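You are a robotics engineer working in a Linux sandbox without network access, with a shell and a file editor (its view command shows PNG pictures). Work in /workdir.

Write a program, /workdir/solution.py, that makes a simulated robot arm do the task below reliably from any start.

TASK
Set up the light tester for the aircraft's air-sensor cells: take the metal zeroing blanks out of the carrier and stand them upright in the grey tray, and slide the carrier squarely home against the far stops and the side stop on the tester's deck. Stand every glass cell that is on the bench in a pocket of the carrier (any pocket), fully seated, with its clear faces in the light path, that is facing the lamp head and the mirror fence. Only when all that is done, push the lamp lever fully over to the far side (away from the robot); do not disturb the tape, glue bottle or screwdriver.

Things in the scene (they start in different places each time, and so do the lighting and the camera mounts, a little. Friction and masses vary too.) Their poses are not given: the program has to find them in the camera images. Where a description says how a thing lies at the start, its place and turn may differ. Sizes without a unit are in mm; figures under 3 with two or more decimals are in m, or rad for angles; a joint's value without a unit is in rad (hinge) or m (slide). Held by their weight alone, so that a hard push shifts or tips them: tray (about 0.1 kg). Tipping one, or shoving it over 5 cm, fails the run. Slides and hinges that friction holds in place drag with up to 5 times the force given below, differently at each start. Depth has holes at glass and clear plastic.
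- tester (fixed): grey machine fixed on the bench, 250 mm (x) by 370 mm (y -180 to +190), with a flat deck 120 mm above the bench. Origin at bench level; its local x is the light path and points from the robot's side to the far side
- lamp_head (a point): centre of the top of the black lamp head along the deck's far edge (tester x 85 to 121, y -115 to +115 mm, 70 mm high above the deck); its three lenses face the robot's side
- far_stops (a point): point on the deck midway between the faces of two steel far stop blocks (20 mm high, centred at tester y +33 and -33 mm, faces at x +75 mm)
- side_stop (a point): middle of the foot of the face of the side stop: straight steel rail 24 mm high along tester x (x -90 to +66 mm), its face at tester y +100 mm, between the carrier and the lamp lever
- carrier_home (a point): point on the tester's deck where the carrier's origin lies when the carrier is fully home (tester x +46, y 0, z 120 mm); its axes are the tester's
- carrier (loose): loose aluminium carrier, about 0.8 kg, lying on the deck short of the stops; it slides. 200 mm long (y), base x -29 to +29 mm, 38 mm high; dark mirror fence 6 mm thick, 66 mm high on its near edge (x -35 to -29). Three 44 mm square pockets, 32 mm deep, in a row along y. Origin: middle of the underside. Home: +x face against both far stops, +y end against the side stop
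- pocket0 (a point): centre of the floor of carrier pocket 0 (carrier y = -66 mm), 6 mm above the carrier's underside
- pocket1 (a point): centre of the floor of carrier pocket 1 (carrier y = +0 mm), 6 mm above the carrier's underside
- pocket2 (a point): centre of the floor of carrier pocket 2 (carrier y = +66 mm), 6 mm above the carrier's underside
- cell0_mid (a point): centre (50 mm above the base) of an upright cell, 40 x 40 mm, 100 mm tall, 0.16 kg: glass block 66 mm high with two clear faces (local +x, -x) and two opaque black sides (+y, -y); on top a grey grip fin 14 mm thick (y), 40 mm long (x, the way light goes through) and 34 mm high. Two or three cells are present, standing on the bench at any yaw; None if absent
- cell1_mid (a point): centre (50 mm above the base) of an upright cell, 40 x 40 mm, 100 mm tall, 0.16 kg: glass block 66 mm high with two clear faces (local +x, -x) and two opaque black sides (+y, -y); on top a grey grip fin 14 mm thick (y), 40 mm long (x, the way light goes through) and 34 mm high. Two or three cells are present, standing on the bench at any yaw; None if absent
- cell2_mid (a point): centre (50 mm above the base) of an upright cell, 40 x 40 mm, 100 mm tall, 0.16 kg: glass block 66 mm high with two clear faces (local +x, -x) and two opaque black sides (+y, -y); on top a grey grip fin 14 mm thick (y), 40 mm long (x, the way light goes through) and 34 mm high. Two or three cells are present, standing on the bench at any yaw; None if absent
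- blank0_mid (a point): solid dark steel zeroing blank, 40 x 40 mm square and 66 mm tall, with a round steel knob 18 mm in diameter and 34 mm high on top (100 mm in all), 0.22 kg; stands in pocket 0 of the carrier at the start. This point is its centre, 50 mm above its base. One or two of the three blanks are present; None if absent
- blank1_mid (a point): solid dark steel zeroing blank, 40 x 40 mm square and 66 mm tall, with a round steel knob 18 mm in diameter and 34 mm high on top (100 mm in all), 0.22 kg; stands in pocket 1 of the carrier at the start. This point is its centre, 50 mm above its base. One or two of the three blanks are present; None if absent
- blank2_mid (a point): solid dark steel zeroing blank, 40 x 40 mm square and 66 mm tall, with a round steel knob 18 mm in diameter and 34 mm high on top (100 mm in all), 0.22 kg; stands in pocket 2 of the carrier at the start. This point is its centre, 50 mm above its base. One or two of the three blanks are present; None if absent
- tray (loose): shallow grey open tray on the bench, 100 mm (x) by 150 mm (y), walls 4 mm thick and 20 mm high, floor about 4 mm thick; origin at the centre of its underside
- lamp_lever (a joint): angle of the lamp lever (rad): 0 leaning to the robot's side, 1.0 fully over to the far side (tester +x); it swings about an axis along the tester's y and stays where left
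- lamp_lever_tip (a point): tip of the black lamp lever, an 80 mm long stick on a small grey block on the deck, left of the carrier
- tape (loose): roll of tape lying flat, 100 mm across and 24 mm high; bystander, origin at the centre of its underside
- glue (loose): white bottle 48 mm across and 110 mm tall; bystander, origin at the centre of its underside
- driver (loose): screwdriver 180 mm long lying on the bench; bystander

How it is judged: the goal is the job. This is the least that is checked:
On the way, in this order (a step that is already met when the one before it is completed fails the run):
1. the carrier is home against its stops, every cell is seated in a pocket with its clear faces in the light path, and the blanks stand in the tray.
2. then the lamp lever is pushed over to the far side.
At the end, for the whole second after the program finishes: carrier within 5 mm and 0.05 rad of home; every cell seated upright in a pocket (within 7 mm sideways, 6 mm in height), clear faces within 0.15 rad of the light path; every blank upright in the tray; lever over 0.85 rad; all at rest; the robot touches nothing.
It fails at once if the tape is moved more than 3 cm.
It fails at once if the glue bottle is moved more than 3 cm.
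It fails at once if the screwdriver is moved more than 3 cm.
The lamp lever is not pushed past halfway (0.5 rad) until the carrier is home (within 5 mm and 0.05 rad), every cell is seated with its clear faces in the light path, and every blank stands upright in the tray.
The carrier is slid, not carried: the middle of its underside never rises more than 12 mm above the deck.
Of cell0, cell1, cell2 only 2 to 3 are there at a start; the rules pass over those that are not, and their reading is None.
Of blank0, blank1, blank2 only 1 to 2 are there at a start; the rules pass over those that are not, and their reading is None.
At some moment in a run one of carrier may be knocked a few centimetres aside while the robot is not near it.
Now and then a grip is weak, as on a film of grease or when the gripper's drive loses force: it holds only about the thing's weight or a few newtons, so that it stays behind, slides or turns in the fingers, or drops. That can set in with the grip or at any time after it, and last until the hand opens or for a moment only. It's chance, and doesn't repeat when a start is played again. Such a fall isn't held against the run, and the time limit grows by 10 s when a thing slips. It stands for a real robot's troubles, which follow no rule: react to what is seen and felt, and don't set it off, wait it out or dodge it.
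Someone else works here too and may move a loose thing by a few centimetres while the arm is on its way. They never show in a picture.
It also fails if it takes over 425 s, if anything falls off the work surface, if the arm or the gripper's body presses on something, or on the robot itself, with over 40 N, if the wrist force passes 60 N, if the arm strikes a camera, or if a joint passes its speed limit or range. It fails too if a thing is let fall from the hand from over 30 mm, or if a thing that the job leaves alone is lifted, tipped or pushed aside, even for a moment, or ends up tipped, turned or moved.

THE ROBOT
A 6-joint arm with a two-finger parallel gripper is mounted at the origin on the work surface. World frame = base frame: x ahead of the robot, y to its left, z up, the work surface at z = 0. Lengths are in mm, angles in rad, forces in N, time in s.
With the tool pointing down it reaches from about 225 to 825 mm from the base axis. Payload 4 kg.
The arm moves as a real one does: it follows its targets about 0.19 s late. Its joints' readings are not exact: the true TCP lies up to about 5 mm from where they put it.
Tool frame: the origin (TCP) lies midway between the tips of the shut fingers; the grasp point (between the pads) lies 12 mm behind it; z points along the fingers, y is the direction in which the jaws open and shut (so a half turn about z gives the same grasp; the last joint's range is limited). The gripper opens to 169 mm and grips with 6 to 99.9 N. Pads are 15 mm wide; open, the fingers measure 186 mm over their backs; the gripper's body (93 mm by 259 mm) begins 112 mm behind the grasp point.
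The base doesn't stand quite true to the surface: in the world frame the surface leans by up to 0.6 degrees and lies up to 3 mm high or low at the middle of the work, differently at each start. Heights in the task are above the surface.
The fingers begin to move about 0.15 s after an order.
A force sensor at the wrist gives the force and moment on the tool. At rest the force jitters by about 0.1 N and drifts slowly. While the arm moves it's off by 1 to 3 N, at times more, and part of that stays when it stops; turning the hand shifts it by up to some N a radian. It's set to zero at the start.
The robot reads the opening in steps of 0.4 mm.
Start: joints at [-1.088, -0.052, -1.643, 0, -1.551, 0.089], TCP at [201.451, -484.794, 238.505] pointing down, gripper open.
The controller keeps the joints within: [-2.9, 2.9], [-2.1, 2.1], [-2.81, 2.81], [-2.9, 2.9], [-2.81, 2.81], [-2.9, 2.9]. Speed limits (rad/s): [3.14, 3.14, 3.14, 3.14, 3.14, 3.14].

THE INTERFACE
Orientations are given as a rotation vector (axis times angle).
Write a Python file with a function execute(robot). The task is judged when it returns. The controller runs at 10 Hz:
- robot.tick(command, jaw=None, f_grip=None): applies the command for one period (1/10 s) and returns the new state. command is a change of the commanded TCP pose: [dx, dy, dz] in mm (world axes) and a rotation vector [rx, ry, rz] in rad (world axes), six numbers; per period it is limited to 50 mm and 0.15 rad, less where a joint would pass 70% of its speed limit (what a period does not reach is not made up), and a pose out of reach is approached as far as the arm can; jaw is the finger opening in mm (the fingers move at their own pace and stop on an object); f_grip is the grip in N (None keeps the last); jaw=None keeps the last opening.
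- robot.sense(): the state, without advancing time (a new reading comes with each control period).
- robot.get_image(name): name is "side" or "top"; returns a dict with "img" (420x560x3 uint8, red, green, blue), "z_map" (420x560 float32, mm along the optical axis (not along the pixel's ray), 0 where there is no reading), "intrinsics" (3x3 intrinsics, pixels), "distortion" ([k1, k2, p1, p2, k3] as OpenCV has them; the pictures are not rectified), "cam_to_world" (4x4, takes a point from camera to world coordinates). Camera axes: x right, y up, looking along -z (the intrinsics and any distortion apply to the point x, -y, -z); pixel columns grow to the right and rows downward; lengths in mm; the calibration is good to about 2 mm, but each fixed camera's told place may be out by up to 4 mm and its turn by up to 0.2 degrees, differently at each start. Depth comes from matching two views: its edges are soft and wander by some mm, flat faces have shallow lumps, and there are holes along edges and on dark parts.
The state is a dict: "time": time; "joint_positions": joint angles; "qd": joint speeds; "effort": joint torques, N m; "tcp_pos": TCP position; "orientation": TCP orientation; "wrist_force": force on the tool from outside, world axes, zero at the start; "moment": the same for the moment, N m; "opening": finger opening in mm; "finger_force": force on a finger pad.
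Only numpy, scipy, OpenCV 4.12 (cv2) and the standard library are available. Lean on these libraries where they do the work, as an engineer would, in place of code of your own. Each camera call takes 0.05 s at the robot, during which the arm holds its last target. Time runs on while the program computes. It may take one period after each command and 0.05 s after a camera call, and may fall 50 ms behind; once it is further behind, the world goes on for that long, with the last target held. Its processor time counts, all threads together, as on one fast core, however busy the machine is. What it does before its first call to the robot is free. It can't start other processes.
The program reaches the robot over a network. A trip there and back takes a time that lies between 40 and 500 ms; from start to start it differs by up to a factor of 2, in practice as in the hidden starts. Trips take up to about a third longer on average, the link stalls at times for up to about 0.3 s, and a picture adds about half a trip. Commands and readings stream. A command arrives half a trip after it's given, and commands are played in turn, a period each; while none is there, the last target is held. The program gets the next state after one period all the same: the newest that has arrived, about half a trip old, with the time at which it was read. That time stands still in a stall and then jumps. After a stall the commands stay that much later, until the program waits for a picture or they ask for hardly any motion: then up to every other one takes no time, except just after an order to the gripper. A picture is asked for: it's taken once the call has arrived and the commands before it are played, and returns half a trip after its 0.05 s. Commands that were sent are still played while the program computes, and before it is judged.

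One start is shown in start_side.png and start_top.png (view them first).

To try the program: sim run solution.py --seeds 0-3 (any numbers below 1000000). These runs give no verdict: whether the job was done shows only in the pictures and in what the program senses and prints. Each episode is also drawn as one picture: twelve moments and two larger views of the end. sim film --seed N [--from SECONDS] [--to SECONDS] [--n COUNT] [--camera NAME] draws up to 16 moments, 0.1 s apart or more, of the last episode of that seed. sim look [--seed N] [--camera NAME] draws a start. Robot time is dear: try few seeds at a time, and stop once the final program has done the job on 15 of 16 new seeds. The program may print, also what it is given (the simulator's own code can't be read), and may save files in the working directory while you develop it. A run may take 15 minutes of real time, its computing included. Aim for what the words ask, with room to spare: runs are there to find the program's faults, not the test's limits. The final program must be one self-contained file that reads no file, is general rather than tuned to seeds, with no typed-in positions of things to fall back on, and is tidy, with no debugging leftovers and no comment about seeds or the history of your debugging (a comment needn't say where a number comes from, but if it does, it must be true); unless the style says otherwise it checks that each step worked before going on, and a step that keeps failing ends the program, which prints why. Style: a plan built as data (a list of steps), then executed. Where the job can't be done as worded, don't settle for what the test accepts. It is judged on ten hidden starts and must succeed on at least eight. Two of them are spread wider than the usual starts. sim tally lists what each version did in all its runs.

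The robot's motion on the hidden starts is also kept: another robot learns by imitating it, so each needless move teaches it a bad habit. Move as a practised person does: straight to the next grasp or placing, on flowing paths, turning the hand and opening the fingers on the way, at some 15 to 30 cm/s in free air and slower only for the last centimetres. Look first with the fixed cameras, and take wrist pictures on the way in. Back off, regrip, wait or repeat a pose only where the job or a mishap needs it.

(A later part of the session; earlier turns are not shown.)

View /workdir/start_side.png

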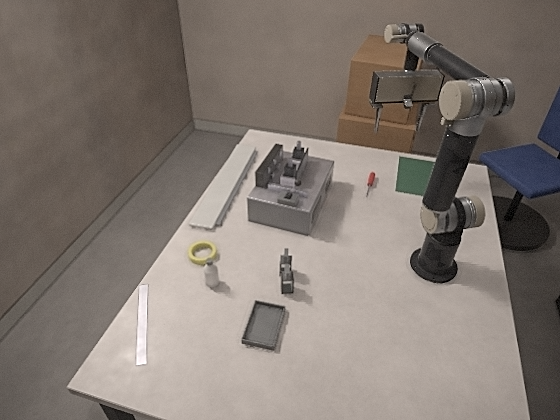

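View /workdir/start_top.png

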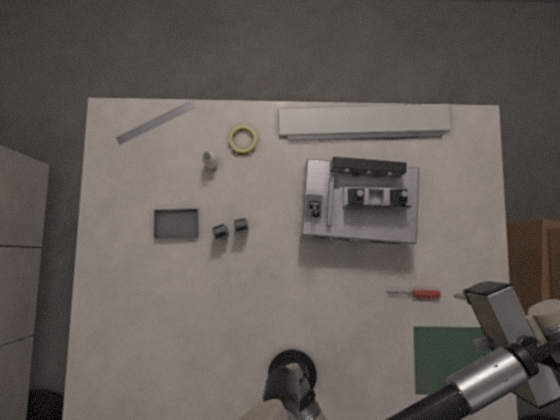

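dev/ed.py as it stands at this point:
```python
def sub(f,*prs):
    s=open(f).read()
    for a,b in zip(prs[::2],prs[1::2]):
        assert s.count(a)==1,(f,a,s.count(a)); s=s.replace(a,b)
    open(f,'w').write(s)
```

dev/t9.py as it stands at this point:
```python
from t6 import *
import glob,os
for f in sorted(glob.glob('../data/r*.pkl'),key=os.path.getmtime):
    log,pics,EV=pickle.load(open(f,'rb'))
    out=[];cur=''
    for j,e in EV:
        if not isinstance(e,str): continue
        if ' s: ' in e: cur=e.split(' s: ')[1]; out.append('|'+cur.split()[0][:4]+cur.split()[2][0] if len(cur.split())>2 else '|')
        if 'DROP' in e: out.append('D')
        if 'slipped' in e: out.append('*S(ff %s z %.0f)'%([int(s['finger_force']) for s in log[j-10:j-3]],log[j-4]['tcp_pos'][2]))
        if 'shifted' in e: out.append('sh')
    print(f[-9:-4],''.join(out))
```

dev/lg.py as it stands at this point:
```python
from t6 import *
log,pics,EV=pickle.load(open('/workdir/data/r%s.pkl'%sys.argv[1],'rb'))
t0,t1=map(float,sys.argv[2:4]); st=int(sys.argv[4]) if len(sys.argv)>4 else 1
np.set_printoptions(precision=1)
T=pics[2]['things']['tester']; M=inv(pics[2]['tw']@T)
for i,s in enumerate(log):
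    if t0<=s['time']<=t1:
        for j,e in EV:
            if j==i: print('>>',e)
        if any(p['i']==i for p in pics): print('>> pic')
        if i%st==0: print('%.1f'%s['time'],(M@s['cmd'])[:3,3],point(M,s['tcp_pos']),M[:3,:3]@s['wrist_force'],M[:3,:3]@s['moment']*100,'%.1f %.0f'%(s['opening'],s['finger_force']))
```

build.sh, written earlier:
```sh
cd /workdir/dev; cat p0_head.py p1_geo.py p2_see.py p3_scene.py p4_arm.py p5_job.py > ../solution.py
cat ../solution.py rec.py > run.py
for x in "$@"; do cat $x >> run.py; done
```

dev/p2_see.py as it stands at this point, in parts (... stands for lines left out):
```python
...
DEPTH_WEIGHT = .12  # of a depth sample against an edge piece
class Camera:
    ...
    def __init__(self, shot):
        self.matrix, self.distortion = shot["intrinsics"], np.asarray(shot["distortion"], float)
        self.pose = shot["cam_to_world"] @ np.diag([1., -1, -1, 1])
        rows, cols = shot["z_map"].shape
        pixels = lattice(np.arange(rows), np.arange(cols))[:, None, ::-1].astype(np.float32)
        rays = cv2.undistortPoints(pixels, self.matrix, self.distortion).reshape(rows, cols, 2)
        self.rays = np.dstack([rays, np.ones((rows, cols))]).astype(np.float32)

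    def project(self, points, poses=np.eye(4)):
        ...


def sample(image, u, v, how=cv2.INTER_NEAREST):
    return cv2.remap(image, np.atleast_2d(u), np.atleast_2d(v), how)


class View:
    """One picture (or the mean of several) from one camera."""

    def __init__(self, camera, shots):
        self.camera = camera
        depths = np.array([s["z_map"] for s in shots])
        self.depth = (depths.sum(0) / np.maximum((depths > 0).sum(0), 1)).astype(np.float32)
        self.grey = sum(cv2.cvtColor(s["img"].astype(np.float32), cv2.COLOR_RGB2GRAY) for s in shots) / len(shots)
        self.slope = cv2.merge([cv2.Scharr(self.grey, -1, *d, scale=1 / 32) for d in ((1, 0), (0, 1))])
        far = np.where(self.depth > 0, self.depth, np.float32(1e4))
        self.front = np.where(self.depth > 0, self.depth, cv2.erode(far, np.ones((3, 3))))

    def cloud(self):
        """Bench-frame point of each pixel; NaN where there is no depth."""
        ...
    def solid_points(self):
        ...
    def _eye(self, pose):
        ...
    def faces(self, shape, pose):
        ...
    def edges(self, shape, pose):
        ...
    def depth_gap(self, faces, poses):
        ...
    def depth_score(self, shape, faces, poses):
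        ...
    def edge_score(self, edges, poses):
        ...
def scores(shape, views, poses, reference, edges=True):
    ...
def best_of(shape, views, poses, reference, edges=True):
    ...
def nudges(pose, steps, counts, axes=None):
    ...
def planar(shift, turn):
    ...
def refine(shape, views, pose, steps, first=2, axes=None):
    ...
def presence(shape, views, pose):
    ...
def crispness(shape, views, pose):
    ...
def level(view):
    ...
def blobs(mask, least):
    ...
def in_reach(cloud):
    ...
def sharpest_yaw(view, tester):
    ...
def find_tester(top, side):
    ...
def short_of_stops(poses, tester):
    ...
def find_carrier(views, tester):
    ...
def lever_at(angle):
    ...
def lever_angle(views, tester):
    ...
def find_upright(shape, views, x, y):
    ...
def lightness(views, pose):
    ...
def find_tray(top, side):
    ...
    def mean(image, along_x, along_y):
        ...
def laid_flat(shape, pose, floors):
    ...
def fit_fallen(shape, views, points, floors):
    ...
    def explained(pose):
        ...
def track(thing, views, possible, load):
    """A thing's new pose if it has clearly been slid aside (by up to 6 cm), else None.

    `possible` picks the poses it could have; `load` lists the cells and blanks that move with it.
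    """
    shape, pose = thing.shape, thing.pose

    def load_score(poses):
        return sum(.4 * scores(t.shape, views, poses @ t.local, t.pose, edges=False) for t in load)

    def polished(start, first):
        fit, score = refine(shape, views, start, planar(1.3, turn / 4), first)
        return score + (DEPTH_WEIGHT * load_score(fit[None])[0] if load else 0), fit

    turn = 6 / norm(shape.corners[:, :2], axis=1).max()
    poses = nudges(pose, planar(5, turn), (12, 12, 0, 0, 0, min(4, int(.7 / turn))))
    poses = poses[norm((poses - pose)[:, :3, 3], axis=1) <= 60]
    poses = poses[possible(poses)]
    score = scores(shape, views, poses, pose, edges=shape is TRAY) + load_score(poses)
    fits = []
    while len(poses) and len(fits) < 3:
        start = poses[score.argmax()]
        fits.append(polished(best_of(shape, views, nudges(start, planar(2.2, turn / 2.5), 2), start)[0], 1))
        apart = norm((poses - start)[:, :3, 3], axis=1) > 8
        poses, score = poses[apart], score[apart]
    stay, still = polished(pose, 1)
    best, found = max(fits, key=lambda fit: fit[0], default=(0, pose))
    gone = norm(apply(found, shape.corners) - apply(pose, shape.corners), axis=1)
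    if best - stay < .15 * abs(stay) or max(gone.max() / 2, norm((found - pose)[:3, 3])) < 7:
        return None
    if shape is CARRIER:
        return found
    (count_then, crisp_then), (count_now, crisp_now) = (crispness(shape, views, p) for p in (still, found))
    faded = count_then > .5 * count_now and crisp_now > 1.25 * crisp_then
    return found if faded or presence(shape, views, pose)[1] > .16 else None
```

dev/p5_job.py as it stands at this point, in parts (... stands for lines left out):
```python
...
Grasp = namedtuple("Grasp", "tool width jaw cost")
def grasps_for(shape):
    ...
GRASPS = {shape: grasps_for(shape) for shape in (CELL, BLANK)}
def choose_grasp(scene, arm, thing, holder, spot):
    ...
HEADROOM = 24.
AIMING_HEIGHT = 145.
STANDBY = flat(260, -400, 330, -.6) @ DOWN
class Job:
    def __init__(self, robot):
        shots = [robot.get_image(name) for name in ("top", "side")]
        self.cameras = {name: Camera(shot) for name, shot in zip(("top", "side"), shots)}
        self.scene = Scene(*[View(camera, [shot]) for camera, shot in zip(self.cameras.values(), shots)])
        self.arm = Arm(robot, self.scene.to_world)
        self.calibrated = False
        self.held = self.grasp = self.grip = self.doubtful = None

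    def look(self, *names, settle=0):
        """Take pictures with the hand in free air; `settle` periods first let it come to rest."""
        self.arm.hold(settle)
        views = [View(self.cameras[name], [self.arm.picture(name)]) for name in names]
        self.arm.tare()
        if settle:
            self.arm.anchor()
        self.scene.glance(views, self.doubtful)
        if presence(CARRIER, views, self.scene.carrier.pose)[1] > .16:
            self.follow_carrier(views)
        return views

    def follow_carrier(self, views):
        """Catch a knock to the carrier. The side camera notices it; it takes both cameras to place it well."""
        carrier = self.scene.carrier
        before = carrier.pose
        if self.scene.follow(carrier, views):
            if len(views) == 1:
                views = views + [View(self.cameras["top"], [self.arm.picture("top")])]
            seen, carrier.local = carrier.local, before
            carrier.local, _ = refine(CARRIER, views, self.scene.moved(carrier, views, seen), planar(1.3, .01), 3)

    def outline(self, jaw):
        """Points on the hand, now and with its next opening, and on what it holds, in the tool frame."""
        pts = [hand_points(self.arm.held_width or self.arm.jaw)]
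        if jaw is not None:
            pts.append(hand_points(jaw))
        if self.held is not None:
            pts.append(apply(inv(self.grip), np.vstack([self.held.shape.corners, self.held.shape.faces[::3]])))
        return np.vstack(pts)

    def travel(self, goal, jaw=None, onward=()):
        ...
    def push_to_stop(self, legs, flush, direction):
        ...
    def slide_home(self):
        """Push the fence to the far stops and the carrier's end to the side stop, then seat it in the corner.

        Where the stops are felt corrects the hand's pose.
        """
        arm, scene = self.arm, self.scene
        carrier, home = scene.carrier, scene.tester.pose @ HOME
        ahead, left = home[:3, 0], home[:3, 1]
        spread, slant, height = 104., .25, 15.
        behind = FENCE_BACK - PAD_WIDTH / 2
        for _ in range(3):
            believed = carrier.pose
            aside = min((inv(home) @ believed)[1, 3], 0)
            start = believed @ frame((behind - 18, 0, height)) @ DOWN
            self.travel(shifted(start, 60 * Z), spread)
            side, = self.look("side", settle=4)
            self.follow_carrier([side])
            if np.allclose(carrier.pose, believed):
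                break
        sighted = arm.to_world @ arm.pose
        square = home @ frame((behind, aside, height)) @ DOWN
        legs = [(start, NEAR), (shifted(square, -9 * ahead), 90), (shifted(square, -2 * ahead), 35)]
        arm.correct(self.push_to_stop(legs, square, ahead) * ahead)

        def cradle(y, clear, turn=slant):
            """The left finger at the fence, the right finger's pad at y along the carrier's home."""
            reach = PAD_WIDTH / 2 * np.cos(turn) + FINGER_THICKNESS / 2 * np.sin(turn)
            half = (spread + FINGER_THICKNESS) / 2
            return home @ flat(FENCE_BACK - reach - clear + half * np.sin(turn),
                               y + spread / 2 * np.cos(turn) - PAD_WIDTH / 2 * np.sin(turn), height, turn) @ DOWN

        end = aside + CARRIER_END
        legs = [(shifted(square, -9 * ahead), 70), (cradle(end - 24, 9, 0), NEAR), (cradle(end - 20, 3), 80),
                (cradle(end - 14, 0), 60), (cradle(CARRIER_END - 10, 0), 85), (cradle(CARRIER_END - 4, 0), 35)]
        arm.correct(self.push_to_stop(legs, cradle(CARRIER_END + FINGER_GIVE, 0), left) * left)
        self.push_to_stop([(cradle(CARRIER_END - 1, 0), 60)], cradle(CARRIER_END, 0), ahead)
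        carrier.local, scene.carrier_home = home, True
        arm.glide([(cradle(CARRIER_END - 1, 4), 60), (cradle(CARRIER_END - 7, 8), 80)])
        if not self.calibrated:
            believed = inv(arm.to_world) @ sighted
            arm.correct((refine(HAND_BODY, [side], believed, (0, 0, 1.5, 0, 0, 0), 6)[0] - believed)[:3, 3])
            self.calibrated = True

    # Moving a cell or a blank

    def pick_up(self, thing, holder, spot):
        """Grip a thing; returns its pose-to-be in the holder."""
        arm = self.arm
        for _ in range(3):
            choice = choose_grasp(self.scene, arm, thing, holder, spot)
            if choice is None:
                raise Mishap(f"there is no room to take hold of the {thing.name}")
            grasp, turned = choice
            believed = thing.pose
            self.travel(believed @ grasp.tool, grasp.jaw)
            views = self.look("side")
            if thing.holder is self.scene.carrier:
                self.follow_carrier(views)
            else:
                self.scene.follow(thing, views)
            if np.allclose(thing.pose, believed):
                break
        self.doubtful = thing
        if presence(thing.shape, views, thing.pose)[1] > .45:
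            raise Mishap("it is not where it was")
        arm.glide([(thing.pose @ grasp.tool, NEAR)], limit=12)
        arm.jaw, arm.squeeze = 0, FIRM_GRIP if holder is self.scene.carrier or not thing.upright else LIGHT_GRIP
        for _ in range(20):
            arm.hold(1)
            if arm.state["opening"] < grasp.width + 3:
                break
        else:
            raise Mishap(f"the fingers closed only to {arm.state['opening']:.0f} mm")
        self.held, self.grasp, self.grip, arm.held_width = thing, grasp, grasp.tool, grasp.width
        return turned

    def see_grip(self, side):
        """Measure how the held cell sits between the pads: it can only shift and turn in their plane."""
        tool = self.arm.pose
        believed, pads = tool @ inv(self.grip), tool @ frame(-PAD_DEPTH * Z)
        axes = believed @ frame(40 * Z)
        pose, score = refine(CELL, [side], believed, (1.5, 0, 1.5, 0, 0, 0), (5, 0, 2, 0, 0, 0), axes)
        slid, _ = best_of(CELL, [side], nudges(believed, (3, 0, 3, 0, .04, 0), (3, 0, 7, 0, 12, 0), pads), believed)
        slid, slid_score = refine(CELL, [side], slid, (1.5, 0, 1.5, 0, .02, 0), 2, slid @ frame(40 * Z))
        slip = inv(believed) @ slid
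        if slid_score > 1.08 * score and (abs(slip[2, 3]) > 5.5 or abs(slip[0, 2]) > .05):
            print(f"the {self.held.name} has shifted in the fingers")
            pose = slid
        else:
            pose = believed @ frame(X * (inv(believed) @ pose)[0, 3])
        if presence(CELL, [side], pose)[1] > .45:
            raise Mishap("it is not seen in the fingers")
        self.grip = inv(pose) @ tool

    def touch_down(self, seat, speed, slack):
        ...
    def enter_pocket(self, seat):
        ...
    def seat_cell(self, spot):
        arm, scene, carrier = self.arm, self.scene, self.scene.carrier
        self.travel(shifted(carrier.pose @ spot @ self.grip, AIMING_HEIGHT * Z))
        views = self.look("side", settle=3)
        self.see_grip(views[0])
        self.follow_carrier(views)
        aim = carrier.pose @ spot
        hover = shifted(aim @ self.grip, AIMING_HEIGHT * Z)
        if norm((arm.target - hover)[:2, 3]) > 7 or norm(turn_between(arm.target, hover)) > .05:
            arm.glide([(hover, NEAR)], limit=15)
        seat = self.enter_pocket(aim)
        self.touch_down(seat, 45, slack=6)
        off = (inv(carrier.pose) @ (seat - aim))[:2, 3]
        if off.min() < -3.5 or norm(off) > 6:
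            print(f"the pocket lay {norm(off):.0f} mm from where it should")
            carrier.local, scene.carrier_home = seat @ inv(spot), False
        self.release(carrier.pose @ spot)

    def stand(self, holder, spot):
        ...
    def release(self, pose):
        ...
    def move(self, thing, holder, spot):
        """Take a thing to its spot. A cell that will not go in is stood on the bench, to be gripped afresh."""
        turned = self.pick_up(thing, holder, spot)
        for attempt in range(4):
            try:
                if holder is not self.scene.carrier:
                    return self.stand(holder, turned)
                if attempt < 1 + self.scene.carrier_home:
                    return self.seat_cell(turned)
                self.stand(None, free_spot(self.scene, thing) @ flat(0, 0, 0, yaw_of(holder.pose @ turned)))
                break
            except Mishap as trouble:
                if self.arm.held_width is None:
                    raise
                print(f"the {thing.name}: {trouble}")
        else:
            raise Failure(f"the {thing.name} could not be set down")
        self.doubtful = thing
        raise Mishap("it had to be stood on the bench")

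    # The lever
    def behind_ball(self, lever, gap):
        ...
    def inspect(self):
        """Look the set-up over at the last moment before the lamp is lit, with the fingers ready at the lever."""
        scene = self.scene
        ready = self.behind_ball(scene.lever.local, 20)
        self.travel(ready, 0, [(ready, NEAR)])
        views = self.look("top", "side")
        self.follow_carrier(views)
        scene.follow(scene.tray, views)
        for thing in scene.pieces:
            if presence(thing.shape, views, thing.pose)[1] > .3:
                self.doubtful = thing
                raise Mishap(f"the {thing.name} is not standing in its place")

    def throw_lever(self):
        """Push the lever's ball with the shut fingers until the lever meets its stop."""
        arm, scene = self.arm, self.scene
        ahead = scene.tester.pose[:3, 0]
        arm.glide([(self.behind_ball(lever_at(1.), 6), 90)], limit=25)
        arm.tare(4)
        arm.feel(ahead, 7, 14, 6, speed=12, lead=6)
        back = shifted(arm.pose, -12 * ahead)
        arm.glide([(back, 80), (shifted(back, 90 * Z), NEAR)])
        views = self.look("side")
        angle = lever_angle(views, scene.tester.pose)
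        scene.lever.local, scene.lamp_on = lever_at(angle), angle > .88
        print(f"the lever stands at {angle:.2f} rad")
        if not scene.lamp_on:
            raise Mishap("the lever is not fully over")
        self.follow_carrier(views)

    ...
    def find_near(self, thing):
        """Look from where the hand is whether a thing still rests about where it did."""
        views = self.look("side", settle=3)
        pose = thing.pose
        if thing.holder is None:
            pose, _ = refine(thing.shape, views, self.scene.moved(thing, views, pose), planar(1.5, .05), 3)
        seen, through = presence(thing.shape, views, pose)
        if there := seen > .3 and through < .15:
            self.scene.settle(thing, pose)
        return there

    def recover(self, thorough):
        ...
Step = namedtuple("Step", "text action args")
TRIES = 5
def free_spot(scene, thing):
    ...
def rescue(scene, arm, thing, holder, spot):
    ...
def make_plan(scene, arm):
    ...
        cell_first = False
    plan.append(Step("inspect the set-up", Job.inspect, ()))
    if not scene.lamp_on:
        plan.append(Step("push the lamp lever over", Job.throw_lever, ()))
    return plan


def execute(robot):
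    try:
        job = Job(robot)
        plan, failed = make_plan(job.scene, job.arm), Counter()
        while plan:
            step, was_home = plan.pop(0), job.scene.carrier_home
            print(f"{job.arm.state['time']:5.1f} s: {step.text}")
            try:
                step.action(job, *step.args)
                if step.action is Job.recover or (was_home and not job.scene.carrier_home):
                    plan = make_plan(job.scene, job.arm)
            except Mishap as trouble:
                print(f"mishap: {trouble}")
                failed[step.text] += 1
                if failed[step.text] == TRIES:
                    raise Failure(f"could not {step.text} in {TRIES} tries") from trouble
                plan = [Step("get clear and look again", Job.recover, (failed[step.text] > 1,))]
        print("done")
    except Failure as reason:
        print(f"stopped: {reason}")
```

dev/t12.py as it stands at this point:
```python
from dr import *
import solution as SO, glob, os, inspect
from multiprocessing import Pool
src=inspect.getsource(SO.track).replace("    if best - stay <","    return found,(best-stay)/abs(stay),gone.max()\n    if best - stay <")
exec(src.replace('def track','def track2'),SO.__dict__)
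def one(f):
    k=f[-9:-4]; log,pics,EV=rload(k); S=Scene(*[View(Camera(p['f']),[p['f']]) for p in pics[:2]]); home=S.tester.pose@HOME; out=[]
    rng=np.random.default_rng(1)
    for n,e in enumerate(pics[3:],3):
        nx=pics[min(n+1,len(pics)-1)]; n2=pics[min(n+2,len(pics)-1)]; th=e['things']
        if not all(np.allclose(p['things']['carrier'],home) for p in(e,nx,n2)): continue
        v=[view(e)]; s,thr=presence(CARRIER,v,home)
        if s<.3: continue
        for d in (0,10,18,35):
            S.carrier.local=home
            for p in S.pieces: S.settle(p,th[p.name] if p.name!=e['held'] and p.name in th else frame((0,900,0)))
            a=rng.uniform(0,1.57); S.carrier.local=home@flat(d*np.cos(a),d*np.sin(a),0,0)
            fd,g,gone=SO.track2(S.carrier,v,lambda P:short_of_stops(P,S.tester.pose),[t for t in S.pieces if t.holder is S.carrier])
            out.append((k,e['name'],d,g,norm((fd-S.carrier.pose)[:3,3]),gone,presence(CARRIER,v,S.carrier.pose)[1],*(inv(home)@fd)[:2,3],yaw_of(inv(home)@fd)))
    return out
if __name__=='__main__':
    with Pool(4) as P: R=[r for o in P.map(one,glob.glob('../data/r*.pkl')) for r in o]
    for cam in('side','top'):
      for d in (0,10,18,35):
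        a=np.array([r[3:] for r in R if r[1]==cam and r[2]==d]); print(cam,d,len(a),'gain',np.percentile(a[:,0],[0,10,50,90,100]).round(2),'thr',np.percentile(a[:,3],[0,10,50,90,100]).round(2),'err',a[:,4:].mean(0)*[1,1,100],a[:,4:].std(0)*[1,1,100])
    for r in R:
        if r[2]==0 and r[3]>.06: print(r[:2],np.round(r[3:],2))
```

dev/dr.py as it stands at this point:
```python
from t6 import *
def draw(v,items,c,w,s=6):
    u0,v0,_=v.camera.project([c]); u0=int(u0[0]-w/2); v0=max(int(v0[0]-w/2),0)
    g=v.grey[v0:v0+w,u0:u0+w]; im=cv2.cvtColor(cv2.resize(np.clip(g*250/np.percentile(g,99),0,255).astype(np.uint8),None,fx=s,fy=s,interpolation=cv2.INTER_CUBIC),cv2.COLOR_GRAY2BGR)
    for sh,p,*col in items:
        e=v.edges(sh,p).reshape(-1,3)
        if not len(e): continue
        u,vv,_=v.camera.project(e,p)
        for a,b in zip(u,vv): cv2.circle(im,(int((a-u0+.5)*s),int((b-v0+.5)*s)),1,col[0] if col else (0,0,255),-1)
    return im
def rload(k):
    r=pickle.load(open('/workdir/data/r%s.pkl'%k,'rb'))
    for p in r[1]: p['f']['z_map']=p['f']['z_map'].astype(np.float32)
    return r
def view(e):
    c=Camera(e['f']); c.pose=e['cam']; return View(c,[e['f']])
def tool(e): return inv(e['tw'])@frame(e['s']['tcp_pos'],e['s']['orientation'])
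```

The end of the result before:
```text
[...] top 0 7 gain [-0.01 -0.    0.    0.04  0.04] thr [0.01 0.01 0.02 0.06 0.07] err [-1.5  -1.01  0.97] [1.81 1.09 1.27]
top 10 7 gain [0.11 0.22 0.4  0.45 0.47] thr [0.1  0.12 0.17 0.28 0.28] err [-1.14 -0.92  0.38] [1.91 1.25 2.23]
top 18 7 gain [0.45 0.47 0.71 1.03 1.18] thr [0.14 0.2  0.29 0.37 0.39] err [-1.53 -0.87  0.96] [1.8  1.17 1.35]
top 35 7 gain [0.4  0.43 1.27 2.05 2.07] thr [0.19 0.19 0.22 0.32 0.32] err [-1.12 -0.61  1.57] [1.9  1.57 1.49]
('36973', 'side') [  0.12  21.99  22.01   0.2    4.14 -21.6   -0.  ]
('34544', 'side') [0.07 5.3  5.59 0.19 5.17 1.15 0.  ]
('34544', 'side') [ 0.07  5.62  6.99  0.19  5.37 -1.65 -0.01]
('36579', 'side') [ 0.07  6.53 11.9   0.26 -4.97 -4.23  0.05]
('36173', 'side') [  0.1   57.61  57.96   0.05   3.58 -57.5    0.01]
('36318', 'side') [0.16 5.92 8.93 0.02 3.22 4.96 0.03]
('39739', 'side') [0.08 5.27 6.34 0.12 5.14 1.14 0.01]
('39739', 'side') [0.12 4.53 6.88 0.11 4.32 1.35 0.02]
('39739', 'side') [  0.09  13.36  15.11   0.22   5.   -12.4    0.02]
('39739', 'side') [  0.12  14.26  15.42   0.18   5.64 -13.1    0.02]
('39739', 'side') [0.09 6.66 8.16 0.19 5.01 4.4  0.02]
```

```bash
cd /workdir/dev; python3 - <<'E'
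from ed import sub
sub('p2_see.py','''    if best - stay < .15 * abs(stay) or''','''    gain = .25 if shape is CARRIER and len(views) == 1 else .15
    if best - stay < gain * abs(stay) or''')
s=open('p5_job.py').read()
a=s.index('    def pick_up('); b=s.index('    def see_grip(')
s=s[:a]+'''    def approach(self, thing, holder, spot):
        """Bring the open hand over a thing, following it if it is moved; returns the grasp and the turned spot."""
        scene = self.scene
        for _ in range(3):
            choice = choose_grasp(scene, self.arm, thing, holder, spot)
            if choice is None:
                raise Mishap(f"there is no room to take hold of the {thing.name}")
            grasp, believed = choice[0], thing.pose
            self.travel(believed @ grasp.tool, grasp.jaw)
            if thing.holder is scene.carrier:
                views = self.look("side")
            else:
                views = self.look("side", "top")
                scene.follow(thing, views[:1])
            if np.allclose(thing.pose, believed):
                break
        if presence(thing.shape, views[:1], thing.pose)[1] > .45:
            self.doubtful = thing
            raise Mishap("it is not where it was")
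        return choice

    def take(self, thing, grasp, squeeze):
        arm, self.doubtful = self.arm, thing
        arm.glide([(thing.pose @ grasp.tool, NEAR)], limit=12)
        arm.jaw, arm.squeeze = 0, squeeze
        for _ in range(20):
            arm.hold(1)
            if arm.state["opening"] < grasp.width + 3:
                break
        else:
            raise Mishap(f"the fingers closed only to {arm.state['opening']:.0f} mm")
        self.held, self.grasp, self.grip, arm.held_width = thing, grasp, grasp.tool, grasp.width

'''+s[b:]
open('p5_job.py','w').write(s)
sub('p5_job.py','''        """Take a thing to its spot. A cell that will not go in is stood on the bench, to be gripped afresh."""
        turned = self.pick_up(thing, holder, spot)
        for attempt in range(4):
            try:
                if holder is not self.scene.carrier:
                    return self.stand(holder, turned)
                if attempt < 1 + self.scene.carrier_home:
                    return self.seat_cell(turned)
                self.stand(None, free_spot(self.scene, thing) @''','''        """Take a thing to its spot.

        A cell is left standing if the carrier has to go home first. One that will not go in is stood
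        on the bench, to be gripped afresh.
        """
        scene = self.scene
        to_pocket = holder is scene.carrier
        grasp, turned = self.approach(thing, holder, spot)
        if to_pocket and not scene.carrier_home:
            return
        self.take(thing, grasp, FIRM_GRIP if to_pocket or not thing.upright else LIGHT_GRIP)
        for attempt in range(4):
            try:
                if not to_pocket:
                    return self.stand(holder, turned)
                if attempt < 1 + scene.carrier_home:
                    return self.seat_cell(turned)
                self.stand(None, free_spot(scene, thing) @''',
'''        """Take pictures with the hand in free air; `settle` periods first let it come to rest."""
''','''        """Take pictures with the hand in free air, and note what has been moved.

        `settle` periods first let the hand come to rest.
        """
''','''        if presence(CARRIER, views, self.scene.carrier.pose)[1] > .16:
            self.follow_carrier(views)
''','''        self.follow_carrier(views)
''','''        before = carrier.pose
        if self.scene.follow(carrier, views):''','''        before = carrier.pose
        if presence(CARRIER, views, before)[0] > .25 and self.scene.follow(carrier, views):''',
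'''            self.follow_carrier([side])
''','','''        views = self.look("side", settle=3)
        self.see_grip(views[0])
        self.follow_carrier(views)
''','''        self.see_grip(*self.look("side", settle=3))
''','''        views = self.look("top", "side")
        self.follow_carrier(views)
''','''        views = self.look("top", "side")
''','''        views = self.look("side")
        angle = lever_angle(views, scene.tester.pose)
''','''        angle = lever_angle(self.look("side"), scene.tester.pose)
''','''            raise Mishap("the lever is not fully over")
        self.follow_carrier(views)
''','''            raise Mishap("the lever is not fully over")
''')
E
cat > t13.py <<'E'
from dr import *
import time
log,pics,EV=rload('39739'); S=Scene(*[View(Camera(p['f']),[p['f']]) for p in pics[:2]]); home=S.tester.pose@HOME
for n,e in enumerate(pics[2:],2):
    th=e['things']; S.carrier.local=th['carrier']
    for p in S.pieces: S.settle(p,th[p.name] if p.name!=e['held'] and p.name in th else frame((0,900,0)))
    v=[view(e)]; t=time.process_time(); m=S.moved(S.carrier,v); t=time.process_time()-t
    print(round(e['s']['time'],1),e['name'],(inv(home)@tool(e))[:3,3].round(),np.round(presence(CARRIER,v,S.carrier.pose),2),m is not None,round(t,2))
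E
sh build.sh; OMP_NUM_THREADS=1 python3 t13.py
```

```text
3.6 side [-97. -21.  91.] [0.48 0.02] False 0.08
13.0 side [ -1.  65. 133.] [0.43 0.12] False 0.06
17.1 side [-19. 119. 187.] [0.45 0.11] False 0.07
18.3 side [ -0.  66. 131.] [0.39 0.22] False 0.07
23.6 side [-182.  607.  -13.] [0.4  0.18] False 0.06
27.4 side [-78. 410.   4.] [0.25 0.2 ] False 0.06
31.9 side [ -0.  66. 230.] [0.51 0.19] False 0.06
39.6 side [-124.  339.    6.] [0. 0.] True 0.05
44.2 side [ -0.   0. 230.] [0.21 0.31] True 0.06
44.7 top [ -0.  -0. 230.] [0.05 0.04] True 0.05
57.7 side [-80. -46.  90.] [0.4 0. ] False 0.1
68.1 top [-132.  157.   84.] [0.59 0.02] False 0.06
68.5 side [-132.  157.   83.] [0.14 0.05] False 0.06
72.9 side [-68. 157. 172.] [0.3  0.18] False 0.06
```

```bash
cd /workdir/dev; python3 - <<'E'
from ed import sub
s=open('p5_job.py').read()
a=s.index('    def follow_carrier('); b=s.index('    def outline(')
s=s[:a]+'''    def follow_carrier(self, views):
        """Catch a knock to the carrier, with the cameras from which the arm does not hide it."""
        scene, carrier = self.scene, self.scene.carrier
        before = carrier.pose
        clear = [view for view in views if sum(presence(CARRIER, [view], before)) > .3]
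        if clear and scene.follow(carrier, clear):
            if not any(view.camera.overhead for view in views):
                clear.append(View(self.cameras["top"], self.arm.picture("top")))
            seen, carrier.local = carrier.local, before
            carrier.local, _ = refine(CARRIER, clear, scene.moved(carrier, clear, seen), planar(1.3, .01), 3)

'''+s[b:]
open('p5_job.py','w').write(s)
sub('p5_job.py','View(camera, [shot])','View(camera, shot)','View(self.cameras[name], [self.arm.picture(name)])','View(self.cameras[name], self.arm.picture(name))')
sub('p2_see.py','''    gain = .25 if shape is CARRIER and len(views) == 1 else .15
''','''    gain = .25 if shape is CARRIER and not any(view.camera.overhead for view in views) else .15
''','''        rows, cols = shot["z_map"].shape
''','''        self.overhead = self.pose[2, 2] < -.85
        rows, cols = shot["z_map"].shape
''','''    """One picture (or the mean of several) from one camera."""

    def __init__(self, camera, shots):
        self.camera = camera
        depths = np.array([s["z_map"] for s in shots])
        self.depth = (depths.sum(0) / np.maximum((depths > 0).sum(0), 1)).astype(np.float32)
        self.grey = sum(cv2.cvtColor(s["img"].astype(np.float32), cv2.COLOR_RGB2GRAY) for s in shots) / len(shots)
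''','''    """One picture from one camera."""

    def __init__(self, camera, shot):
        self.camera, self.depth = camera, shot["z_map"].astype(np.float32)
        self.grey = cv2.cvtColor(shot["img"].astype(np.float32), cv2.COLOR_RGB2GRAY)
''')
sub('p5_job.py','''                if step.action is Job.recover or (was_home and not job.scene.carrier_home):
                    plan = make_plan(job.scene, job.arm)
            except Mishap as trouble:
                print(f"mishap: {trouble}")
                failed[step.text] += 1
                if failed[step.text] == TRIES:
                    raise Failure(f"could not {step.text} in {TRIES} tries") from trouble
                plan = [Step("get clear and look again", Job.recover, (failed[step.text] > 1,))]
''','''            except Mishap as trouble:
                print(f"mishap: {trouble}")
                plan = [Step("get clear and look again", Job.recover, (setback(step.text) > 1,))]
                continue
            if step.action is Job.recover:
                plan = make_plan(job.scene, job.arm)
            elif was_home and not job.scene.carrier_home:
                setback("keep the carrier home")
                plan = make_plan(job.scene, job.arm)
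''','''def execute(robot):
    try:
        job = Job(robot)
        plan, failed = make_plan(job.scene, job.arm), Counter()
''','''def execute(robot):
    failed = Counter()

    def setback(aim):
        """Count a failed try at something; too many end the job."""
        failed[aim] += 1
        if failed[aim] == TRIES:
            raise Failure(f"could not {aim} in {TRIES} tries")
        return failed[aim]

    try:
        job = Job(robot)
        plan = make_plan(job.scene, job.arm)
''')
E
sed -i "s/View(c,\[e\['f'\]\])/View(c,e['f'])/; s/View(Camera(p\['f'\]),\[p\['f'\]\])/View(Camera(p['f']),p['f'])/" dr.py t8.py t12.py t13.py bt.py; grep -n "View(" t6.py
sh build.sh; python3 - <<'E'
from dr import *
import glob
for f in glob.glob('../data/r*.pkl'):
    log,pics,EV=rload(f[-9:-4]); print([round(Camera(p['f']).pose[2,2],2) for p in pics[:2]],end=' ')
E
```

```text
7:    V=[View(Camera(d[n][i]),[d[n][i]]) for n in('top','side')]; return Scene(*V),V
14:    t=time.process_time(); W=[View(V[1].camera,[d['side'][1]])]; print('    moved?',[S.follow(x,W) for x in [S.carrier,S.tray]+S.cells],'%.2f'%(time.process_time()-t))
[np.float64(-0.99), np.float64(-0.63)] [np.float64(-0.99), np.float64(-0.64)] [np.float64(-0.99), np.float64(-0.66)] [np.float64(-0.99), np.float64(-0.64)] [np.float64(-0.99), np.float64(-0.64)] [np.float64(-0.99), np.float64(-0.64)] [np.float64(-0.99), np.float64(-0.65)] [np.float64(-0.99), np.float64(-0.65)] [np.float64(-0.99), np.float64(-0.65)] [np.float64(-0.99), np.float64(-0.62)] [np.float64(-0.99), np.float64(-0.65)] [np.float64(-0.99), np.float64(-0.63)] [np.float64(-0.99), np.float64(-0.63)]
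```

```bash
cd /workdir; sed -i "s/\[d\[n\]\[i\]\]/d[n][i]/; s/\[d\['side'\]\[1\]\]/d['side'][1]/" dev/t6.py; sim run dev/run.py --seeds 24-27 | grep -v -e "   correct" -e "   grip"
```

```text
seed 24: ran (77.43 s, 1.78 s of it while the program computed)
  peaks (forces smoothed over 0.04 s; joint_speed as a share of its limit): {'wrist_N': 26.0, 'joint_speed': 0.45}; upsets: ['cell1 was moved 35 mm at 17.1 s', 'carrier knocked at 44.7 s']
  printed:
      1.1 s: slide the carrier home
     11.6 s: stand the blank 1 in the tray
     20.5 s: seat the cell 1
    the cell 1 has been moved by 35 mm
     34.5 s: stand the blank 2 in the tray
     43.1 s: seat the cell 0
    the carrier has been moved by 40 mm
     45.6 s: slide the carrier home
     55.9 s: seat the cell 0
     69.1 s: inspect the set-up
     71.7 s: push the lamp lever over
    the lever stands at 0.97 rad
    done
    rec 36789
seed 25: ran (78.75 s, 2.17 s of it while the program computed)
  peaks (forces smoothed over 0.04 s; joint_speed as a share of its limit): {'wrist_N': 19.99, 'joint_speed': 0.5}
  printed:
      1.4 s: slide the carrier home
     12.7 s: stand the blank 1 in the tray
    mishap: it slipped out of the fingers
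     17.2 s: get clear and look again
     22.3 s: stand the blank 1 in the tray
     33.4 s: seat the cell 0
     47.5 s: stand the blank 2 in the tray
     57.1 s: seat the cell 1
     70.1 s: inspect the set-up
     72.8 s: push the lamp lever over
    the lever stands at 1.00 rad
    done
    rec 37209
seed 26: ran (71.46 s, 1.36 s of it while the program computed)
  peaks (forces smoothed over 0.04 s; joint_speed as a share of its limit): {'wrist_N': 25.19, 'joint_speed': 0.29}; upsets: ['carrier knocked at 16.7 s']
  printed:
      1.1 s: slide the carrier home
     11.1 s: stand the blank 1 in the tray
     19.5 s: seat the cell 0
    the cell 0 is on the pocket's rim
     33.1 s: seat the cell 2
    the cell 2 is on the pocket's rim
     47.2 s: seat the cell 1
    the cell 1 is on the pocket's rim
     63.1 s: inspect the set-up
     65.7 s: push the lamp lever over
    the lever stands at 0.93 rad
    done
    rec 39405
seed 27: ran (70.29 s, 2.35 s of it while the program computed)
  peaks (forces smoothed over 0.04 s; joint_speed as a share of its limit): {'wrist_N': 24.29, 'joint_speed': 0.44}; upsets: ['cell0 was moved 32 mm at 16.8 s']
  printed:
      1.0 s: slide the carrier home
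     11.2 s: stand the blank 0 in the tray
    the cell 1 has been moved by 32 mm
     19.7 s: seat the cell 0
     32.0 s: stand the blank 1 in the tray
    mishap: it slipped out of the fingers
     35.7 s: get clear and look again
     40.6 s: stand the blank 1 in the tray
     50.7 s: seat the cell 1
     62.1 s: inspect the set-up
     64.6 s: push the lamp lever over
    the lever stands at 1.00 rad
    done
    rec 35479
seed 24 drawn, picture: /workdir/pics/film_46_24.png
seed 25 drawn, picture: /workdir/pics/film_46_25.png
seed 26 drawn, picture: /workdir/pics/film_46_26.png
seed 27 drawn, picture: /workdir/pics/film_46_27.png
4 run
```

```bash
cd /workdir/dev; python3 t9.py | tail -5; python3 lg.py 37209 15.3 17.6; python3 lg.py 35479 34 35.8; python3 lg.py 39739 13.8 15.3;  python3 lg.py 39739 19.3 20.6
```

```bash
cd /workdir/dev; cat > t14.py <<'E'
from dr import *
for k in('37209','35479','39739','39572'):
    log,pics,EV=rload(k); js=[j for j,e in EV if isinstance(e,str) and 'slipped' in e]
    j=js[0]; e=[p for p in pics if p['i']>=j][0]; b=[p for p in pics if p['i']<j][-1]
    for n,P in e['things'].items():
        if n.startswith('blank'): print(k,n,np.round(presence(BLANK,[view(e)],P),2),np.round(presence(BLANK,[view(b)],P),2),(inv(P)@tool(e))[:3,3].round())
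log,pics,EV=rload('39405'); T=pics[2]['things']['tester']; home=T@HOME
for e in pics[3:]:
    if e['name']=='top':
        v=view(e); p,_=refine(CARRIER,[v],home,planar(1.5,.012),4); d=inv(home)@p; print(round(e['s']['time'],1),d[:2,3].round(1),round(yaw_of(d),3),np.round(presence(CARRIER,[v],home),2))
M=inv(pics[3]['tw']@home)
for j,e in EV:
    if 'rim' in e or 'grip' in e or 'correct' in e: print(e,point(M,log[j-1]['tcp_pos']).round(1) if j else '',point(M,log[j+22]['tcp_pos']).round(1))
E
python3 t14.py
```

```text
39739 |slidc|stanb*S(ff [16, 16, 16, 16, 15, 15, 0] z 233)|geta|stanb|seatc|seatc|slidc|insps|pushl
39405 |slidc|stanb|seatc|seatc|seatc|insps|pushl
36789 |slidc|stanb|seatc|stanb|seatc|slidc|seatc|insps|pushl
35479 |slidc|stanb|seatc|stanb*S(ff [9, 7, 7, 7, 7, 7, 0] z 236)|geta|stanb|seatc|insps|pushl
37209 |slidc|stanb*S(ff [16, 16, 16, 16, 15, 15, 0] z 236)|geta|stanb|seatc|stanb|seatc|insps|pushl
15.4 [ 47.8  -5.  207.5] [ 46.6  -5.6 229.6] [-0.   0.1  0.4] [-0.1 -2.2  0.5] 48.1 0
15.5 [ 47.8  -5.  207.5] [ 46.3  -5.5 219.1] [ 0.7 -0.1 -0.1] [ 1.  -2.5 -0.3] 48.1 0
15.6 [ 47.8  -5.  207.5] [ 46.2  -5.4 212.3] [ 0.3 -0.4 -0.3] [-0.1 -2.3  0.4] 48.1 0
15.7 [ 47.8  -5.  207.5] [ 46.4  -5.4 209.4] [ 0.3 -0.1 -0. ] [ 0.5 -1.8  0.2] 48.1 0
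15.8 [ 47.8  -5.  207.5] [ 46.5  -5.5 208.4] [0.  0.  0.3] [ 1.  -2.1  0.9] 48.1 0
15.9 [ 47.8  -5.  207.5] [ 46.6  -5.5 208. ] [0.  0.2 0.3] [ 0.8 -1.6 -0.1] 32.3 0
16.0 [ 47.8  -5.  207.5] [ 46.6  -5.4 207.9] [ 0.3 -0.1  0.3] [ 0.8 -1.3 -0.1] 17.6 16
16.1 [ 47.8  -5.  207.5] [ 46.6  -5.4 207.9] [-0.   0.1  1. ] [ 7.9 -3.3  0.5] 17.6 16
16.2 [ 47.8  -5.  208.2] [ 46.6  -5.4 207.9] [0.1 0.3 1.4] [ 3.5 -1.7 -0.1] 17.6 16
16.3 [ 47.8  -5.  213.4] [ 46.6  -5.4 207.9] [0.  0.1 1.5] [ 3.9 -1.9  0.9] 17.6 16
16.4 [ 47.8  -5.  226.4] [ 46.6  -5.4 207.9] [0.1 0.2 1.8] [ 3.3 -2.8 -0.4] 17.6 16
16.5 [ 47.8  -5.  243.9] [ 46.6  -5.5 207.9] [0.1 0.2 1.7] [ 3.2 -3.1  0.5] 17.6 16
16.6 [ 47.8  -5.  262.1] [ 46.6  -5.4 207.9] [0.1 0.2 1.5] [ 2.8 -4.8  0.4] 17.6 16
16.7 [ 47.2  -3.4 280.7] [ 46.1  -5.3 210.5] [-0.1  0.6 -2.5] [ 0.2 -2.3  0.1] 17.2 16
16.8 [ 44.3   4.1 300.4] [ 45.7  -5.3 220.7] [-0.4  0.5 -2.5] [ 3.6 -1.1  0.2] 16.9 16
16.9 [ 38.6  19.3 318.6] [ 46.4  -5.6 236.2] [ 0.1  0.5 -0. ] [-2.7 -2.6 -0. ] 2.9 0
17.0 [ 30.5  40.7 329.4] [ 47.1  -5.8 253.7] [ 0.7  0.  -0.2] [-2.1 -7.8 -0.3] 0.4 0
17.1 [ 26.5  51.4 334.8] [ 46.5  -4.  271.8] [ 0.6  0.5 -0.6] [-5.4 -4.3  0.3] 0.4 0
17.2 [ 24.5  56.8 337.5] [ 44.3   2.  290.5] [ 0.9 -0.6  0.4] [-9.5 -5.4  0.1] 0.4 0
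>> mishap: it slipped out of the fingers
>>  17.2 s: get clear and look again
17.3 [ 23.5  59.4 338.8] [ 39.8  14.3 308.2] [ 1.4 -1.  -0.4] [-10.   -6.    0.9] 0.4 0
17.4 [ 23.5  59.4 338.8] [ 33.2  31.  322.2] [-0.4 -0.  -0.1] [ 1.2 -1.6  0.1] 0.4 0
17.5 [ 23.5  59.4 338.8] [ 29.   45.5 332.5] [-0.5  1.   0.7] [ 5.4 -0.7  0.5] 0.4 0
17.6 [ 23.5  59.4 338.8] [ 25.8  53.2 337. ] [0.1 0.4 1. ] [6.6 0.4 0.3] 0.4 0
34.0 [ 43.9   0.8 202.4] [ 44.8   1.6 228.8] [-0.7  1.8 -0. ] [3.6 3.8 0.9] 48.1 0
34.1 [ 43.9   0.8 201.5] [ 44.2   1.3 217.2] [-0.6  1.6 -0.1] [4.6 1.1 1. ] 48.1 0
34.2 [ 43.9   0.8 201.5] [ 43.9   1.2 208.3] [-1.1  1.3 -0.5] [4.7 1.4 1. ] 48.1 0
34.3 [ 43.9   0.8 201.5] [ 43.8   1.1 203.7] [-0.6  1.9 -0.4] [5.9 2.3 1.4] 48.1 0
34.4 [ 43.9   0.8 201.5] [ 43.9   1.1 202. ] [-0.7  1.6 -0.2] [4.8 2.  1.7] 48.1 0
34.5 [ 43.9   0.8 201.5] [ 44.    1.1 201.4] [-0.5  1.8  0.1] [5.3 2.  0.1] 42.6 0
34.6 [ 43.9   0.8 201.5] [ 44.    1.1 201.2] [-0.4  1.5  0.1] [4.6 2.2 0.5] 20.6 0
34.7 [ 43.9   0.8 201.5] [ 44.    1.  201.1] [-0.4  1.5  0. ] [5.3 0.9 0.9] 17.6 16
34.8 [ 43.9   0.8 202.2] [ 44.    1.  201.1] [-0.5  1.5  0.4] [ 5.4 -0.2  1.5] 17.6 10
34.9 [ 43.9   0.8 207.4] [ 44.    1.  201.1] [-0.3  1.9  0.2] [10.8  0.   0.4] 17.6 8
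35.0 [ 43.9   0.8 220.4] [ 44.    1.  201.1] [-0.4  1.7  0.4] [ 9.2 -0.5  0.8] 17.6 8
35.1 [ 43.9   0.8 237.9] [ 43.9   1.  201.5] [-0.2  1.6 -2.6] [ 6.5  1.6 -0.1] 17.6 8
35.2 [ 43.9   0.9 256.1] [ 43.4   1.  208.2] [-0.1  1.5 -1.5] [-3.   2.8  1.8] 17.6 8
35.3 [ 43.2   2.4 274.7] [ 43.5   1.1 220.9] [-1.2  1.1 -1.5] [-0.7  2.2  0.7] 17.2 8
35.4 [ 40.1   9.5 294.6] [ 44.2   1.1 237.8] [-0.2  1.5 -1. ] [4.1 1.6 0.4] 3.7 0
35.5 [ 33.7  24.2 313. ] [ 44.5   1.2 256.1] [0.  1.2 0. ] [ 2.7 -3.7  1.7] 0.4 0
35.6 [ 30.4  31.5 322.2] [ 42.8   2.1 274.8] [-0.8 -2.3  0.4] [-22.9   0.2   0.5] 0.4 0
35.7 [ 28.7  35.1 326.8] [ 39.2  10.  293.6] [-0.3  1.8  0.5] [3.9 2.4 1.6] 0.4 0
13.8 [ 45.7  60.3 205.8] [ 45.   59.4 232.1] [-0.2  0.1 -0. ] [ 2.1 -2.1  2. ] 48.1 0
13.9 [ 45.7  60.3 205.8] [ 44.5  59.6 220.9] [ 0.1  0.  -0.6] [ 1.3 -2.1  0.6] 48.1 0
14.0 [ 45.7  60.3 205.8] [ 44.2  59.7 213.1] [ 0.1  0.6 -0.8] [ 1.9 -1.8 -0.5] 48.1 0
14.1 [ 45.7  60.3 205.8] [ 44.3  59.7 209.4] [-0.2  0.  -0.1] [ 1.4 -2.   0.9] 48.1 0
14.2 [ 45.7  60.3 205.8] [ 44.4  59.7 208.1] [-0.4  0.4  0.2] [ 1.4 -1.5  0.5] 48.1 0
14.3 [ 45.7  60.3 205.8] [ 44.4  59.7 207.7] [-0.7  0.2  0.2] [ 2.7 -2.4  1. ] 39.3 0
14.4 [ 45.7  60.3 205.8] [ 44.4  59.8 207.4] [-0.3  1.3 -2.2] [20.4 -5.1  0.6] 17.6 16
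14.5 [ 45.7  60.3 205.8] [ 44.4  59.8 207.4] [-0.2  0.4  0.3] [ 3.4 -3.6 -0.4] 17.6 16
14.6 [ 45.7  60.3 206.4] [ 44.4  59.8 207.4] [-0.5  0.   0.8] [-9.2 -2.8 -0.5] 17.6 16
14.7 [ 45.7  60.3 211.7] [ 44.4  59.8 207.4] [-0.4 -0.2  1.1] [-12.   -2.   -0.2] 17.6 16
14.8 [ 45.7  60.3 224.6] [ 44.4  59.8 207.4] [-0.5 -0.2  0.9] [-11.5  -1.6  -0.3] 17.6 16
14.9 [ 45.7  60.3 242.1] [ 44.4  59.8 207.4] [-0.4 -0.2  1.1] [-10.5  -3.   -0.2] 17.6 16
15.0 [ 45.7  60.3 260.3] [ 44.2  59.8 209.1] [-0.   0.4 -2.8] [-0.7 -5.8 -0.4] 17.6 16
15.1 [ 44.9  62.7 277.4] [ 43.7  59.8 218.2] [-0.6  0.5 -2.6] [ 3.1 -2.9  0.4] 17.2 16
15.2 [ 41.1  73.9 290.6] [ 44.2  59.7 233. ] [-0.7  0.6 -0.4] [ 2.8 -4.7  0.6] 4.8 0
19.3 [ 45.7  60.3 205.8] [ 45.4  60.2 218.5] [-0.7 -0.3 -0. ] [ 0.7 -3.1 -0. ] 48.1 0
19.4 [ 45.7  60.3 205.8] [ 45.3  60.2 210.9] [-0.2  0.2 -0.8] [ 1.  -1.2  0.5] 48.1 0
19.5 [ 45.7  60.3 205.8] [ 45.4  60.3 207.4] [-0.3  0.5 -0.4] [ 1.  -2.8  0.2] 48.1 0
19.6 [ 45.7  60.3 205.8] [ 45.5  60.3 206.2] [-0.3 -0.   0.1] [ 0.7 -2.9  1.2] 48.1 0
19.7 [ 45.7  60.3 205.8] [ 45.6  60.3 205.7] [-0.3  0.   0.4] [ 2.  -2.5  1.1] 37.8 0
19.8 [ 45.7  60.3 205.8] [ 45.6  60.3 205.6] [-0.   0.2 -1.5] [29.1 -3.9  0.3] 17.6 16
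19.9 [ 45.7  60.3 205.8] [ 45.6  60.3 205.5] [-0.2 -0.5  0. ] [ 0.7 -3.6  0.2] 17.6 16
20.0 [ 45.7  60.3 206.4] [ 45.6  60.3 205.5] [-0.4 -0.3  0.5] [ 0.5 -4.   0.6] 17.6 16
20.1 [ 45.7  60.3 211.7] [ 45.6  60.3 205.5] [-0.4 -0.1  0.6] [ 2.7 -4.5  0.5] 17.6 16
20.2 [ 45.7  60.3 224.6] [ 45.6  60.3 205.5] [-0.4 -0.1  0.6] [ 1.5 -4.2  0.7] 17.6 16
20.3 [ 45.7  60.3 242.1] [ 45.6  60.3 205.5] [-0.4 -0.1  0.7] [ 2.1 -4.2  1.1] 17.6 16
20.4 [ 45.7  60.3 260.3] [ 43.9  60.4 207.2] [-0.8  0.2 -4.1] [ 0.9 -5.7  0.6] 17.6 16
20.5 [ 44.9  62.7 277.4] [ 44.4  60.3 216.2] [-0.2 -0.  -3.2] [-0.1 -4.   0.7] 17.6 16
```

```text
37209 blank 1 [0.24 0.09] [0.28 0.05] [-26.  64. 211.]
37209 blank 2 [0.66 0.07] [0.64 0.05] [-26.  -2. 211.]
35479 blank 0 [0.83 0.04] [0.8  0.06] [ 154. -261.  328.]
35479 blank 1 [0.28 0.08] [0.36 0.01] [-16.  36. 206.]
39739 blank 2 [0.48 0.11] [0.45 0.09] [-19.  53. 181.]
39572 blank 1 [0.47 0.11] [0.47 0.1 ] [ -9.  23. 176.]
21.4 [-1.4 -5.8] -0.001 [0.68 0.04]
35.6 [-2.  -4.8] 0.013 [0.63 0.04]
50.8 [-2.6 -5. ] 0.012 [0.5  0.03]
65.3 [-2.4 -2.8] -0.011 [0.31 0.03]
   correct [1.31 0.11 0.  ] [-42.5 -36.5  12.7] [-29.1 -58.1  13. ]
   correct [-0.17  1.95  0.  ] [-29.5 -50.8  12.8] [-36.3 -55.6  12.7]
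   correct [ 0.    0.   -2.21] [-28.7 -51.1  12.6] [ 0.2  0.7 86.3]
   grip [-1.95 -0.    0.  ] [-0.  0.  0.] [ -0.8  71.6 229.3] [ -1.9  65.9 116.4]
the cell 0 is on the pocket's rim [ -1.7  65.7 116.2] [ -1.9  63.8 112.7]
   grip [-1.75  0.   -0.  ] [ 0. -0.  0.] [ -1.    7.4 229.8] [ -1.7  -0.3 116.4]
the cell 2 is on the pocket's rim [ -1.4  -0.4 116.1] [ -1.3  -2.5 112.7]
   grip [0.41 0.   0.  ] [ 0.  0. -0.] [ -0.8 -63.7 230.6] [  0.5 -66.6 117. ]
the cell 1 is on the pocket's rim [  0.5 -66.5 115.4] [  0.4 -68.4 111.7]
```

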